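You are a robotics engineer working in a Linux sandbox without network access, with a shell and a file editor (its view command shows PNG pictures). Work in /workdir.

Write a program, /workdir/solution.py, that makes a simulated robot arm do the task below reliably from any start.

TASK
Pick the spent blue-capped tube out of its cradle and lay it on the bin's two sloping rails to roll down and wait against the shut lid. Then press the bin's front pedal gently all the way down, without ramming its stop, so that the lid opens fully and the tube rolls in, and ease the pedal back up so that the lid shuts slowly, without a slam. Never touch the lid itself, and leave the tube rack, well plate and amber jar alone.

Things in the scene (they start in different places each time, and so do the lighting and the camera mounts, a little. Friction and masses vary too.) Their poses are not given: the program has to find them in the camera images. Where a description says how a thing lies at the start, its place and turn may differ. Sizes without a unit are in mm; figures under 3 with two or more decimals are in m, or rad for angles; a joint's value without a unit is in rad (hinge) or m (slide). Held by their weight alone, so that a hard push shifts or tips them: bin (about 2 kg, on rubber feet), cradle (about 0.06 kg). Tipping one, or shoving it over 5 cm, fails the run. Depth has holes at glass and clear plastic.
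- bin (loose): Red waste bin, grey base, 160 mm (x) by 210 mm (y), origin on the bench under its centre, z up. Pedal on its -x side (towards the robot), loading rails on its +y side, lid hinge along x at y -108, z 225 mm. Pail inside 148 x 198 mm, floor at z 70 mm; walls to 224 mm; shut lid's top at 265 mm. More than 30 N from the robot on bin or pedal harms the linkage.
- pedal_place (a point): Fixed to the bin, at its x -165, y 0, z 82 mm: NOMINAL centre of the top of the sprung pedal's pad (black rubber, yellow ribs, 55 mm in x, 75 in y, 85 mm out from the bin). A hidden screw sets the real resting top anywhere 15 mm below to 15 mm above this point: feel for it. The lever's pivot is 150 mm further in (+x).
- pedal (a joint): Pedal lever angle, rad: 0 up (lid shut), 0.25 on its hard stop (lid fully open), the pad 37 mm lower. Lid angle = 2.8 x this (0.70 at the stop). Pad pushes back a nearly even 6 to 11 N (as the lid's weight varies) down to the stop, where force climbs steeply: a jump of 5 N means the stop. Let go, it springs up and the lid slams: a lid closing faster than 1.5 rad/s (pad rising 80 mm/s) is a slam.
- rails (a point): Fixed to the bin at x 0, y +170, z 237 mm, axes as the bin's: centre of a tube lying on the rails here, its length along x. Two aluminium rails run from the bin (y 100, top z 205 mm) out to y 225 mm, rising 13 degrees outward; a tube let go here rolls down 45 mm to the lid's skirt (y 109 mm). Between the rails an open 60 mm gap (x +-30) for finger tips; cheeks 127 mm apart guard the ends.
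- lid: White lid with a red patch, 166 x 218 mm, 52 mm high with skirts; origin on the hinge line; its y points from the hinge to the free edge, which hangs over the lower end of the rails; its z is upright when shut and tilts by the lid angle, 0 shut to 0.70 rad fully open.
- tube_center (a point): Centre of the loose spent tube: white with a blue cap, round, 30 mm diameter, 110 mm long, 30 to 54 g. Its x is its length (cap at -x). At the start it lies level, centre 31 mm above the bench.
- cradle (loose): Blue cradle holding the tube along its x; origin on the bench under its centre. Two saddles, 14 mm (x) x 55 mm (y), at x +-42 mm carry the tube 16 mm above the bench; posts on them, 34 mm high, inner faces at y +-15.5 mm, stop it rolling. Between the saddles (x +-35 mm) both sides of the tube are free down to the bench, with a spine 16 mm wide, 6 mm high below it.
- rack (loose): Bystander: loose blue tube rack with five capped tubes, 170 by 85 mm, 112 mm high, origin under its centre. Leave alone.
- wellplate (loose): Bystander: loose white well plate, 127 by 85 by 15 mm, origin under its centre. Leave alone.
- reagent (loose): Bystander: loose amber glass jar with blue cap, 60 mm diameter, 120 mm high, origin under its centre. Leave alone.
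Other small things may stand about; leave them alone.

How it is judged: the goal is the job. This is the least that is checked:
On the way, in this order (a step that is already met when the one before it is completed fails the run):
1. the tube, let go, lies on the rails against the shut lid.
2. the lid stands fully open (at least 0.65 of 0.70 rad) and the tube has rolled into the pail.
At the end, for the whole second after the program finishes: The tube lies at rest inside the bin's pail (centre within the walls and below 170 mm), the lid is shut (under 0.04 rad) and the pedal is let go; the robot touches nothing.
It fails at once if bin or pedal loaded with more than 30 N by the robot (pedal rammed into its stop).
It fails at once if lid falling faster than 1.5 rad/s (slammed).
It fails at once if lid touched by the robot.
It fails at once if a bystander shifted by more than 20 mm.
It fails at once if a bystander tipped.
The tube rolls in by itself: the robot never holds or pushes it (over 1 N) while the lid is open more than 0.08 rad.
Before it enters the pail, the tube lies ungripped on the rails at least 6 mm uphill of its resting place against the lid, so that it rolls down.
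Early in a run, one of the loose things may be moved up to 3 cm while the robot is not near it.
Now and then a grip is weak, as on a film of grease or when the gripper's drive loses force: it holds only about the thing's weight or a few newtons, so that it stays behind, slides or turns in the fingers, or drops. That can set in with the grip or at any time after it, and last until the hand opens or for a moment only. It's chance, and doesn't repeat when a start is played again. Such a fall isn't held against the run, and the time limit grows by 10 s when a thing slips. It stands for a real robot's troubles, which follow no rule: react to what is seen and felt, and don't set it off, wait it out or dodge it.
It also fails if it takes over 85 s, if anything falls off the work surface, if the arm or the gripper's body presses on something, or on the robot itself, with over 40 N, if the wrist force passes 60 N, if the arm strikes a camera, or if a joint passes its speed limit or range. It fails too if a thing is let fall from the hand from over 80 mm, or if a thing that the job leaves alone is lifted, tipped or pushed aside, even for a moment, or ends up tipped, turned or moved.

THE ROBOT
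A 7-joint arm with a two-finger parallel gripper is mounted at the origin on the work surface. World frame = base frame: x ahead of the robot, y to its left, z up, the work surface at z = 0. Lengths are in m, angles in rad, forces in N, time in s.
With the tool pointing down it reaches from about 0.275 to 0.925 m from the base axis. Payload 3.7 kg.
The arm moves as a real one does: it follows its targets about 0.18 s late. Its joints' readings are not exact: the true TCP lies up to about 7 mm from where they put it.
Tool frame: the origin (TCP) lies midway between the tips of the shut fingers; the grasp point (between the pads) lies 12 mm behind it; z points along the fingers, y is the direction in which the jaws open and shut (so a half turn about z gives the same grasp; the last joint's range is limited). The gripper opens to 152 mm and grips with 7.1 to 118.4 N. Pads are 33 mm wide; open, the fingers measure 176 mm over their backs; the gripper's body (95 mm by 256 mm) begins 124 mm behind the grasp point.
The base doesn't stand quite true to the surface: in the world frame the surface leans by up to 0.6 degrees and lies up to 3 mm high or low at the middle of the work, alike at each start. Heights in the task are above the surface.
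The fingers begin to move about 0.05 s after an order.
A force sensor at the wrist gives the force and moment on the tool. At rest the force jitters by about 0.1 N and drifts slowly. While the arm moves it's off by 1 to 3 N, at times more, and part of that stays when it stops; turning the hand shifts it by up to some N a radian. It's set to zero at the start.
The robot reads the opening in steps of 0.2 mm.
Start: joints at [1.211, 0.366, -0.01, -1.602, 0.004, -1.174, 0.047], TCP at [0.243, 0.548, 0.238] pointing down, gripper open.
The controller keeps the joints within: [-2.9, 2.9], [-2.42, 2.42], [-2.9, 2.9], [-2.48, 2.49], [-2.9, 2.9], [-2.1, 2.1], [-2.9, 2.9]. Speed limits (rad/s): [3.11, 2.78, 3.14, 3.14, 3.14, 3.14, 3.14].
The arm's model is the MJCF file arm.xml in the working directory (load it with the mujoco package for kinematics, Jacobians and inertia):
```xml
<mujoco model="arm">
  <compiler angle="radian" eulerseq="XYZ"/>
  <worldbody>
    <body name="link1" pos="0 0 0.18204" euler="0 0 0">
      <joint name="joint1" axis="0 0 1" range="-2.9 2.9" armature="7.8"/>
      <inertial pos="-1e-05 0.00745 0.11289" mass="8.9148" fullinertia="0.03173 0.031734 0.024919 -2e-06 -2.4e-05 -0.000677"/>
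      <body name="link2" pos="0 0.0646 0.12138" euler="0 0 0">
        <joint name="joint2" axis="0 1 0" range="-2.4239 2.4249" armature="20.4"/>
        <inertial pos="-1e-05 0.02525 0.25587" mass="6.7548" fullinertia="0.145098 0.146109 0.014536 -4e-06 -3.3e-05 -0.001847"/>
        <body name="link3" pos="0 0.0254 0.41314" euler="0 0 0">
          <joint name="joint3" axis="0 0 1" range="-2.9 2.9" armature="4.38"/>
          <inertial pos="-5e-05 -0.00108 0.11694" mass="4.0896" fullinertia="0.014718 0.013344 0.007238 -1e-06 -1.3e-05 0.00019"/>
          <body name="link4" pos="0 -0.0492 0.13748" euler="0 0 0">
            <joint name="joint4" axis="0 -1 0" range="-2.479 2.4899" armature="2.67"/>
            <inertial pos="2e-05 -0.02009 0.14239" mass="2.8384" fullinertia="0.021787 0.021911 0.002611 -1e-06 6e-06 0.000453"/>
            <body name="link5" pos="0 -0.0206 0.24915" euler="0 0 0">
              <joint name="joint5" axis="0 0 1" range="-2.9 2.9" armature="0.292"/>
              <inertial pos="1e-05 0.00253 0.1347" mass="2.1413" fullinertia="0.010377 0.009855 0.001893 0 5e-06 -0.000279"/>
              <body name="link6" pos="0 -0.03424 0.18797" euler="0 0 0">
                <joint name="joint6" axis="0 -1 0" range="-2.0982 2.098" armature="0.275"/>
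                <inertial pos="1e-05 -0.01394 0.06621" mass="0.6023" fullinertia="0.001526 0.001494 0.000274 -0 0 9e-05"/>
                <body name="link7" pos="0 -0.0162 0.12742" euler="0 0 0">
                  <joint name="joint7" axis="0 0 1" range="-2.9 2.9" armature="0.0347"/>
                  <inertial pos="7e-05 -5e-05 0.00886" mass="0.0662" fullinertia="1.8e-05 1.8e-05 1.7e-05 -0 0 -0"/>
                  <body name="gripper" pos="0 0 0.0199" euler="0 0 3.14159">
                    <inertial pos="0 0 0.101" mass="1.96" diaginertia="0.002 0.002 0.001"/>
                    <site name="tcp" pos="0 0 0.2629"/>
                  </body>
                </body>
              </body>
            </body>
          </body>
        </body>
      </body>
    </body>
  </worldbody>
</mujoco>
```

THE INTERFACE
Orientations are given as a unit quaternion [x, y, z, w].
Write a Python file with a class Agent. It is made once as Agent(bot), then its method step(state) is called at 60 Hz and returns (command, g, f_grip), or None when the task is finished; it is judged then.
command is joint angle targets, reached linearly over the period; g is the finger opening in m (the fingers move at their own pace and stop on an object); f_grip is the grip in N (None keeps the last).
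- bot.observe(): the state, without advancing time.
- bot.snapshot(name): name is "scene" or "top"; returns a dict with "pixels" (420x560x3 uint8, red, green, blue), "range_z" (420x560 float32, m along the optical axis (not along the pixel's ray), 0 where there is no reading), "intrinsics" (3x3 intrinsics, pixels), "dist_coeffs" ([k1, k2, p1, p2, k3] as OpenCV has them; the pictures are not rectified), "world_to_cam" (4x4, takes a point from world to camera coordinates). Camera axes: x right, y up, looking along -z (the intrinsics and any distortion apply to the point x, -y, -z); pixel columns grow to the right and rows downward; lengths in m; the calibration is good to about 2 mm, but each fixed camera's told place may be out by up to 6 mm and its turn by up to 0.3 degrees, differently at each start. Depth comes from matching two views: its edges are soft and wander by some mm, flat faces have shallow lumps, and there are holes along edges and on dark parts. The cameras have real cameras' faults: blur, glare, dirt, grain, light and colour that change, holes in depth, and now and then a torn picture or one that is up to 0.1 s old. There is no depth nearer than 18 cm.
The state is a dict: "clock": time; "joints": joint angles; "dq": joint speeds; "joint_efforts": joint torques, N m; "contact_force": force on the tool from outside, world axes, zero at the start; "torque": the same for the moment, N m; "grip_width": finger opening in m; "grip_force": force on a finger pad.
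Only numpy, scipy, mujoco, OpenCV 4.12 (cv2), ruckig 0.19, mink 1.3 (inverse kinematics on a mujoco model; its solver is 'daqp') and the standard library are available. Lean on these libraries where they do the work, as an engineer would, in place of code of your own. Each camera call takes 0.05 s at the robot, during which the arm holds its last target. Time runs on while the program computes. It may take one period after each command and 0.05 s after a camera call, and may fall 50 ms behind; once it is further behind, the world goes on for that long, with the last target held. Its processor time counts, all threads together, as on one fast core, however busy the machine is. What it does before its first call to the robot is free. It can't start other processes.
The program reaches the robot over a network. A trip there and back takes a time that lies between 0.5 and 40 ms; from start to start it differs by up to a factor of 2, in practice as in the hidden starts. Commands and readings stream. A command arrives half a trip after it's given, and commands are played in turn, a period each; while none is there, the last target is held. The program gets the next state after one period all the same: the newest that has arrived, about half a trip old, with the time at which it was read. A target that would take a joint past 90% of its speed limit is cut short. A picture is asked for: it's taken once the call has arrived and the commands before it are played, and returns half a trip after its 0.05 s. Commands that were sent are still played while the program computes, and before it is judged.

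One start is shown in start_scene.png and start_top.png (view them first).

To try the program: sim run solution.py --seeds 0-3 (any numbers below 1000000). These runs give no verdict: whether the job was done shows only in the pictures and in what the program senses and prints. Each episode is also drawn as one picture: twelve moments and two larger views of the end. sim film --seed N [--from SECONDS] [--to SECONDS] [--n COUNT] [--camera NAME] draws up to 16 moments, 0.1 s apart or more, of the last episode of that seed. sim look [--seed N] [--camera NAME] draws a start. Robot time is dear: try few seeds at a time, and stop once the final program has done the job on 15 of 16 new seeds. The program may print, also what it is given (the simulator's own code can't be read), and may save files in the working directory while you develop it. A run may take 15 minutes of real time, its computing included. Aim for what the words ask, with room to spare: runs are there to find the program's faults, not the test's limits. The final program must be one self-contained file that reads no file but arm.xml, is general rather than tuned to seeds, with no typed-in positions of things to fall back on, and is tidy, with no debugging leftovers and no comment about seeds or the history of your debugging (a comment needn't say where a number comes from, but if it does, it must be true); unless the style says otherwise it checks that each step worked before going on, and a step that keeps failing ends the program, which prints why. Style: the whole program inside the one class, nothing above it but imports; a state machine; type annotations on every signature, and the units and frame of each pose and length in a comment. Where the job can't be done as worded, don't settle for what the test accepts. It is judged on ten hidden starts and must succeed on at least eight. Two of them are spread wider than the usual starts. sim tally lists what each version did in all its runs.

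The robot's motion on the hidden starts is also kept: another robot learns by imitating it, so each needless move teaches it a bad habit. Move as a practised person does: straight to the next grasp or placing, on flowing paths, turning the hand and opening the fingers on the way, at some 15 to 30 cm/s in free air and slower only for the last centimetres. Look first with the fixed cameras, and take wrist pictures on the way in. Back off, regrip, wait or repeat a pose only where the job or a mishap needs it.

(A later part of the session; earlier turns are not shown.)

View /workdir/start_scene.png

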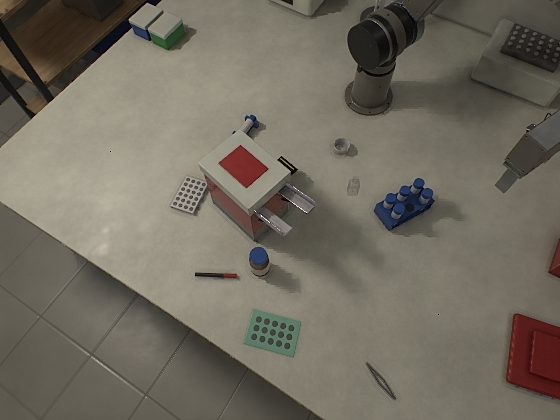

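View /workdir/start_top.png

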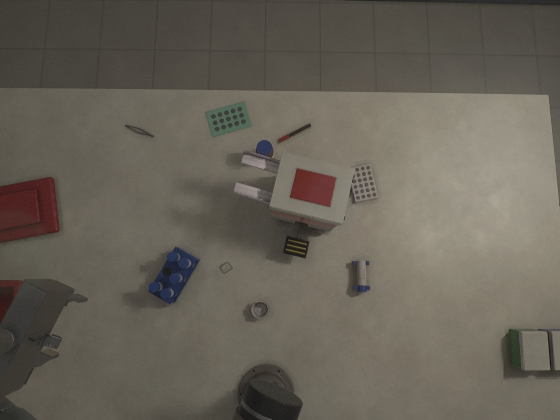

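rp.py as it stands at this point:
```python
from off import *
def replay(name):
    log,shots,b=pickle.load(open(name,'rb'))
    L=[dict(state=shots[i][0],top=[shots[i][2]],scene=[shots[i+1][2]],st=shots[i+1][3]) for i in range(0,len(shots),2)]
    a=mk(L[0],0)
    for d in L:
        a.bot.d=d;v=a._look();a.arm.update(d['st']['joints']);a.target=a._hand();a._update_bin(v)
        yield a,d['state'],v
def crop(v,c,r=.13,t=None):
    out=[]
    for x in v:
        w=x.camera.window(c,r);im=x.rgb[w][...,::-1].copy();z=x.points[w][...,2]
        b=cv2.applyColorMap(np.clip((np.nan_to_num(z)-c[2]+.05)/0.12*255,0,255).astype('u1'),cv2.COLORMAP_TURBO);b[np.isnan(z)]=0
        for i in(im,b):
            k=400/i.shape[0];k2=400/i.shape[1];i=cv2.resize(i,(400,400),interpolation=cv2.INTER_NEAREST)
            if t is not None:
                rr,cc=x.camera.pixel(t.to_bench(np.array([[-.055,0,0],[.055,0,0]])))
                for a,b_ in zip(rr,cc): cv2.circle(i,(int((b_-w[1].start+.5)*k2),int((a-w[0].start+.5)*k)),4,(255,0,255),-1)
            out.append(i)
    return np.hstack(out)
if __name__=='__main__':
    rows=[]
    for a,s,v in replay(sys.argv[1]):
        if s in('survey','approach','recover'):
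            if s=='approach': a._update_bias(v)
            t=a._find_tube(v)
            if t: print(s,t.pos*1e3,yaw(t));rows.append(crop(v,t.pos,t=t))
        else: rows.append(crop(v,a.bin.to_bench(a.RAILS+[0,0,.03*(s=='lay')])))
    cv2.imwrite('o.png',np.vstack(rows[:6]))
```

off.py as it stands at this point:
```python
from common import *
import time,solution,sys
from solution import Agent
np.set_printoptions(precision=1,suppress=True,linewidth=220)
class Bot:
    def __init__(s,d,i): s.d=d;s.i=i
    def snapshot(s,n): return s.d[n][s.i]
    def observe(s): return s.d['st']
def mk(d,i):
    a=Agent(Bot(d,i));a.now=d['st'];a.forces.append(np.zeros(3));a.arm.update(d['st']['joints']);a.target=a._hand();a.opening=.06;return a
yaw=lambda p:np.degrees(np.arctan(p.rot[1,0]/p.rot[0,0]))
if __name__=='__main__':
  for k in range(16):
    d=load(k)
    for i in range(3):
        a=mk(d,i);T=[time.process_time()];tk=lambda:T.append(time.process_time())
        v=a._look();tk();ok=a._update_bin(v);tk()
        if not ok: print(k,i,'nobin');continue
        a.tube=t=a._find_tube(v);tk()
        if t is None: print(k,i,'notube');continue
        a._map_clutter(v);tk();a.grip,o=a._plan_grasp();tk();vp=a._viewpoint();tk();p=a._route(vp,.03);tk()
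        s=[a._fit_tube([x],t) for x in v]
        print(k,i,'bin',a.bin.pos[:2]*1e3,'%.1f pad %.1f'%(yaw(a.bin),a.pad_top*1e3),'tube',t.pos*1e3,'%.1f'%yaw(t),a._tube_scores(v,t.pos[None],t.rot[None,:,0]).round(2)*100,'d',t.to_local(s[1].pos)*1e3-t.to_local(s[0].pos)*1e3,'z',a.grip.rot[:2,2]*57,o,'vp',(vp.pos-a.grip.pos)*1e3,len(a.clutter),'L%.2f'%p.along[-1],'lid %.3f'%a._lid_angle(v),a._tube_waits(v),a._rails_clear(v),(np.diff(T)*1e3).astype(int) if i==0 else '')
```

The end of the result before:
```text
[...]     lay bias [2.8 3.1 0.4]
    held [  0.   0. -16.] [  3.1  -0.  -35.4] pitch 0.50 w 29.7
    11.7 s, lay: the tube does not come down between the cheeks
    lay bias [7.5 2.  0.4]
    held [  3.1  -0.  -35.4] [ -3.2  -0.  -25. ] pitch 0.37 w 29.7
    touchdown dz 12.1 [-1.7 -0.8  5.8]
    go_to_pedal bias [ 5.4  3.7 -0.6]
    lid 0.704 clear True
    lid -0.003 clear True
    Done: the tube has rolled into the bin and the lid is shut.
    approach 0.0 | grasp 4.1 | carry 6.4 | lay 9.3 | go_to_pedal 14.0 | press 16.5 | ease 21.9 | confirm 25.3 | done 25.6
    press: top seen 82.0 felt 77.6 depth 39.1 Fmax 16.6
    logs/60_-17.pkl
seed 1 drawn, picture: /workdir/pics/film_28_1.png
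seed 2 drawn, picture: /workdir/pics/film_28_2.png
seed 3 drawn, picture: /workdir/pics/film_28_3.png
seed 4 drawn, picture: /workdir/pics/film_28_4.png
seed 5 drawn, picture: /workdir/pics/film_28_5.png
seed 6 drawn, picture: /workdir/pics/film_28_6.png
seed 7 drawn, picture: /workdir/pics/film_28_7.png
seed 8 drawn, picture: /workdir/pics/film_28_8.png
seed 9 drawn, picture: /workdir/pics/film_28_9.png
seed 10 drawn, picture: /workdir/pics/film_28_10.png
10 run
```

```bash
cd /workdir; cat > h.py <<'E'
from rp import *
rows=[]
for n in sys.argv[1:]:
  for a,s,v in replay(n):
    if s=='approach':a._update_bias(v)
    if s=='lay':
        a._update_bias(v);a.held=Agent.Pose(np.array([0,0,-.016]),np.eye(3));a._update_held(v);h=a._hand()
        print(n,a.held.pos*1e3,a.held.rot[2,0].round(2))
        t=Agent.Pose(h.to_bench(a.held.pos),h.rot@a.held.rot)
        rows.append(crop(v,h.to_bench(np.array([0,0,-.016])),.1,t))
cv2.imwrite('o.png',np.vstack(rows[:5]))
E
python h.py logs/58_-10.pkl logs/60_-17.pkl logs/61_6.pkl; sim film --seed 9 --from 4 --to 6.8 --n 12
```

View /workdir/o.png

View /workdir/pics/film_28_9.png

```text
logs/58_-10.pkl [ -0.6   0.  -35.5] 0.45
logs/58_-10.pkl [ -7.2   0.  -19. ] 0.12
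logs/60_-17.pkl [  3.1  -0.  -35.4] 0.5
logs/60_-17.pkl [ -8.   -0.  -14.7] 0.0
logs/61_6.pkl [  0.7   0.  -14.2] 0.0
picture: /workdir/pics/part_0_9.png
```

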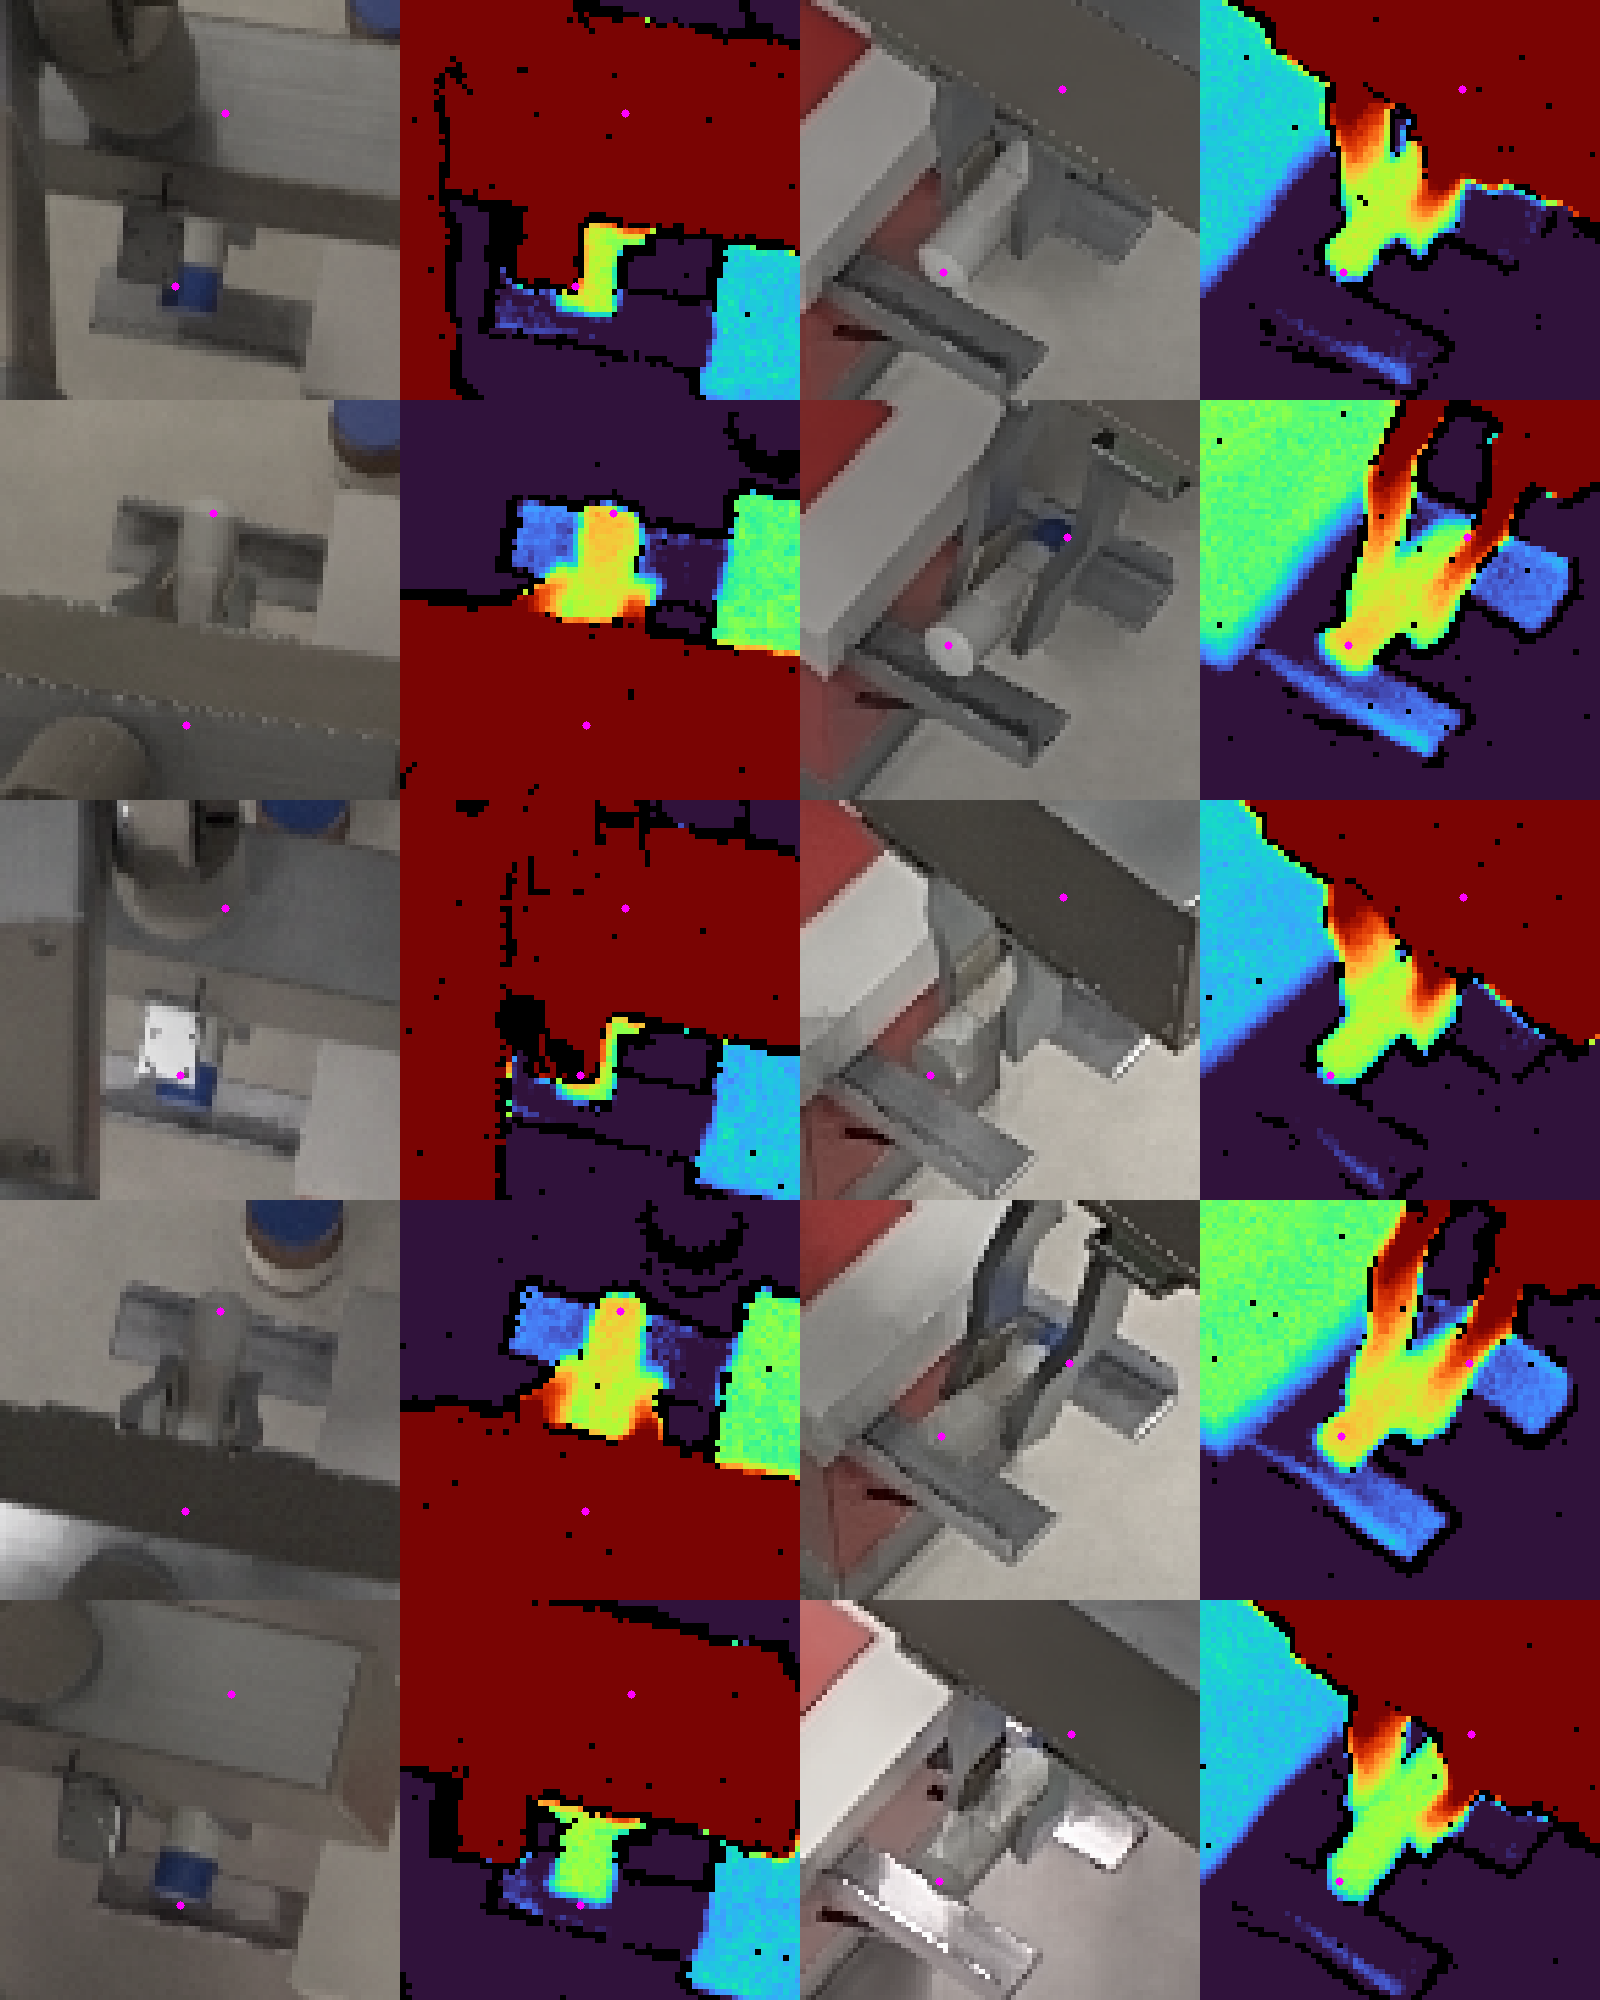

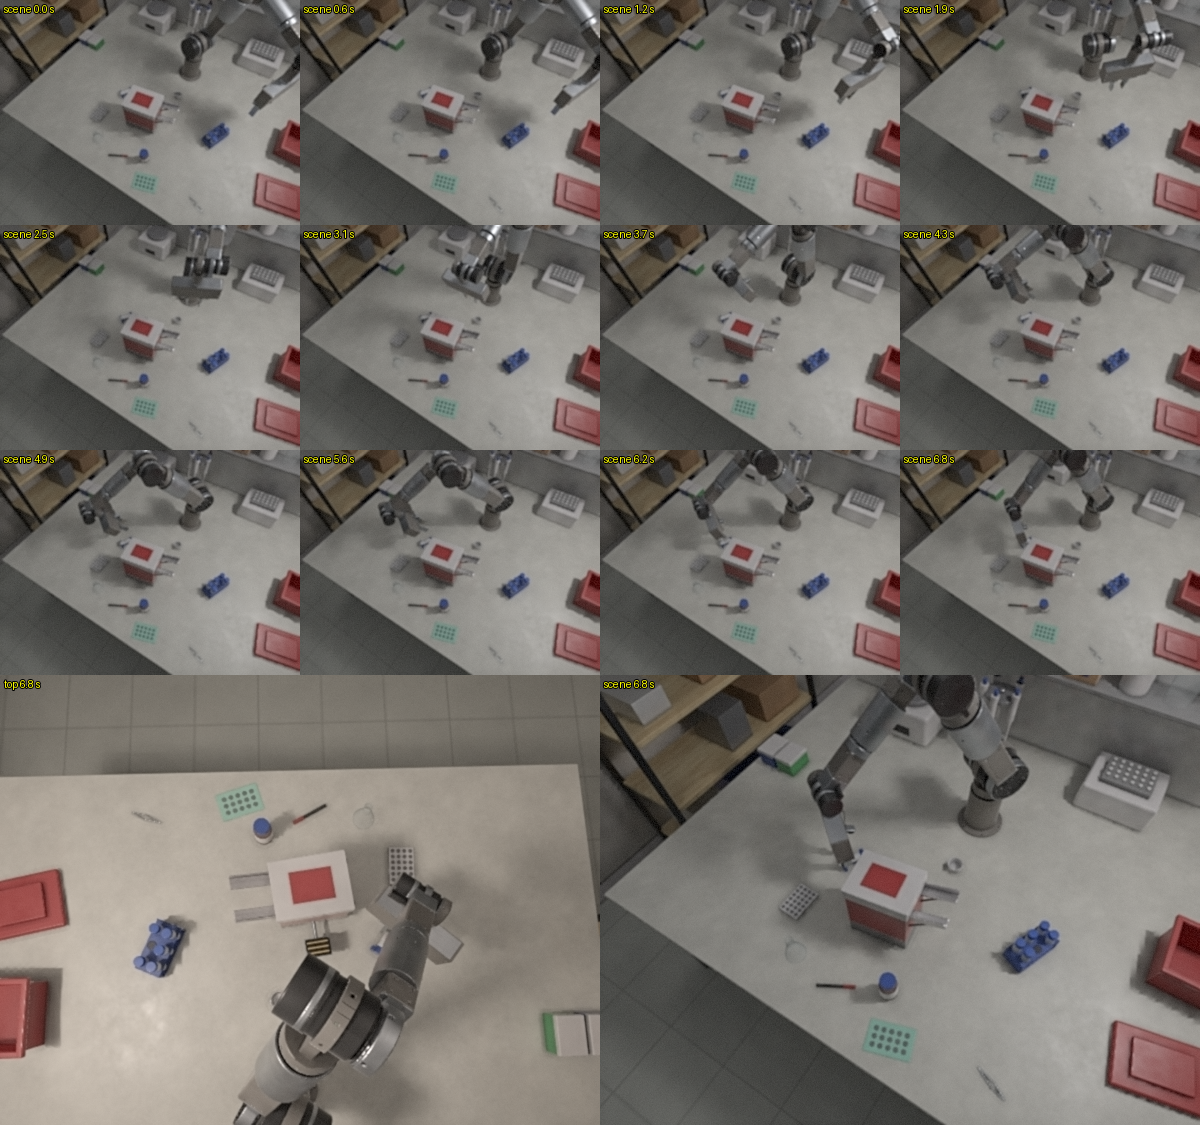

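```bash
cd /workdir; cat > a3.py <<'E'
from off import *
for k,i in((9,0),(9,1),(9,2),(13,0),(3,0),(10,0)):
    a=mk(load(k),i);v=a._look();a._update_bin(v);a.tube=t=a._find_tube(v);a._map_clutter(v)
    L=t.to_local(a.clutter)*1e3;m=(abs(L[:,0])<28)&(abs(L[:,1])<70);print(k,i,L[m].round().tolist())
    sq=t.rot@np.diag([1,-1,-1.]);print([ (r,(np.array(a._room(Agent.Pose(t.pos+.016*(sq@solution.Rotation.from_euler('x',r,degrees=True).as_matrix())[:,2],sq@solution.Rotation.from_euler('x',r,degrees=True).as_matrix()),.06,a._obstacles()))*1e3).round().tolist()) for r in(-21,-14,-7,0,7,14,21)])
E
python a3.py
```

```text
9 0 [[-25.0, -26.0, -23.0]]
[(-21, [-54.0, 21.0]), (-14, [-46.0, 18.0]), (-7, [-25.0, 15.0]), (0, [0.0, 12.0]), (7, [16.0, 9.0]), (14, [34.0, 9.0]), (21, [45.0, 9.0])]
9 1 [[-27.0, -27.0, -22.0], [-5.0, 25.0, 26.0], [1.0, 31.0, 24.0]]
[(-21, [-53.0, 10.0]), (-14, [-45.0, 6.0]), (-7, [-24.0, 2.0]), (0, [1.0, -1.0]), (7, [17.0, -4.0]), (14, [34.0, -6.0]), (21, [45.0, -4.0])]
9 2 [[3.0, 28.0, 19.0]]
[(-21, [-56.0, 11.0]), (-14, [-45.0, 8.0]), (-7, [-23.0, 5.0]), (0, [2.0, 2.0]), (7, [18.0, 0.0]), (14, [35.0, -1.0]), (21, [45.0, -3.0])]
13 0 [[-27.0, 31.0, -9.0]]
[(-21, [45.0, 11.0]), (-14, [45.0, 11.0]), (-7, [45.0, 11.0]), (0, [45.0, 11.0]), (7, [45.0, 11.0]), (14, [45.0, 11.0]), (21, [45.0, 12.0])]
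3 0 []
[(-21, [-23.0, 21.0]), (-14, [-11.0, 21.0]), (-7, [7.0, 21.0]), (0, [36.0, 21.0]), (7, [45.0, 21.0]), (14, [45.0, 21.0]), (21, [45.0, 21.0])]
10 0 []
[(-21, [10.0, 21.0]), (-14, [31.0, 21.0]), (-7, [45.0, 19.0]), (0, [45.0, 17.0]), (7, [45.0, 16.0]), (14, [45.0, 16.0]), (21, [45.0, 16.0])]
```

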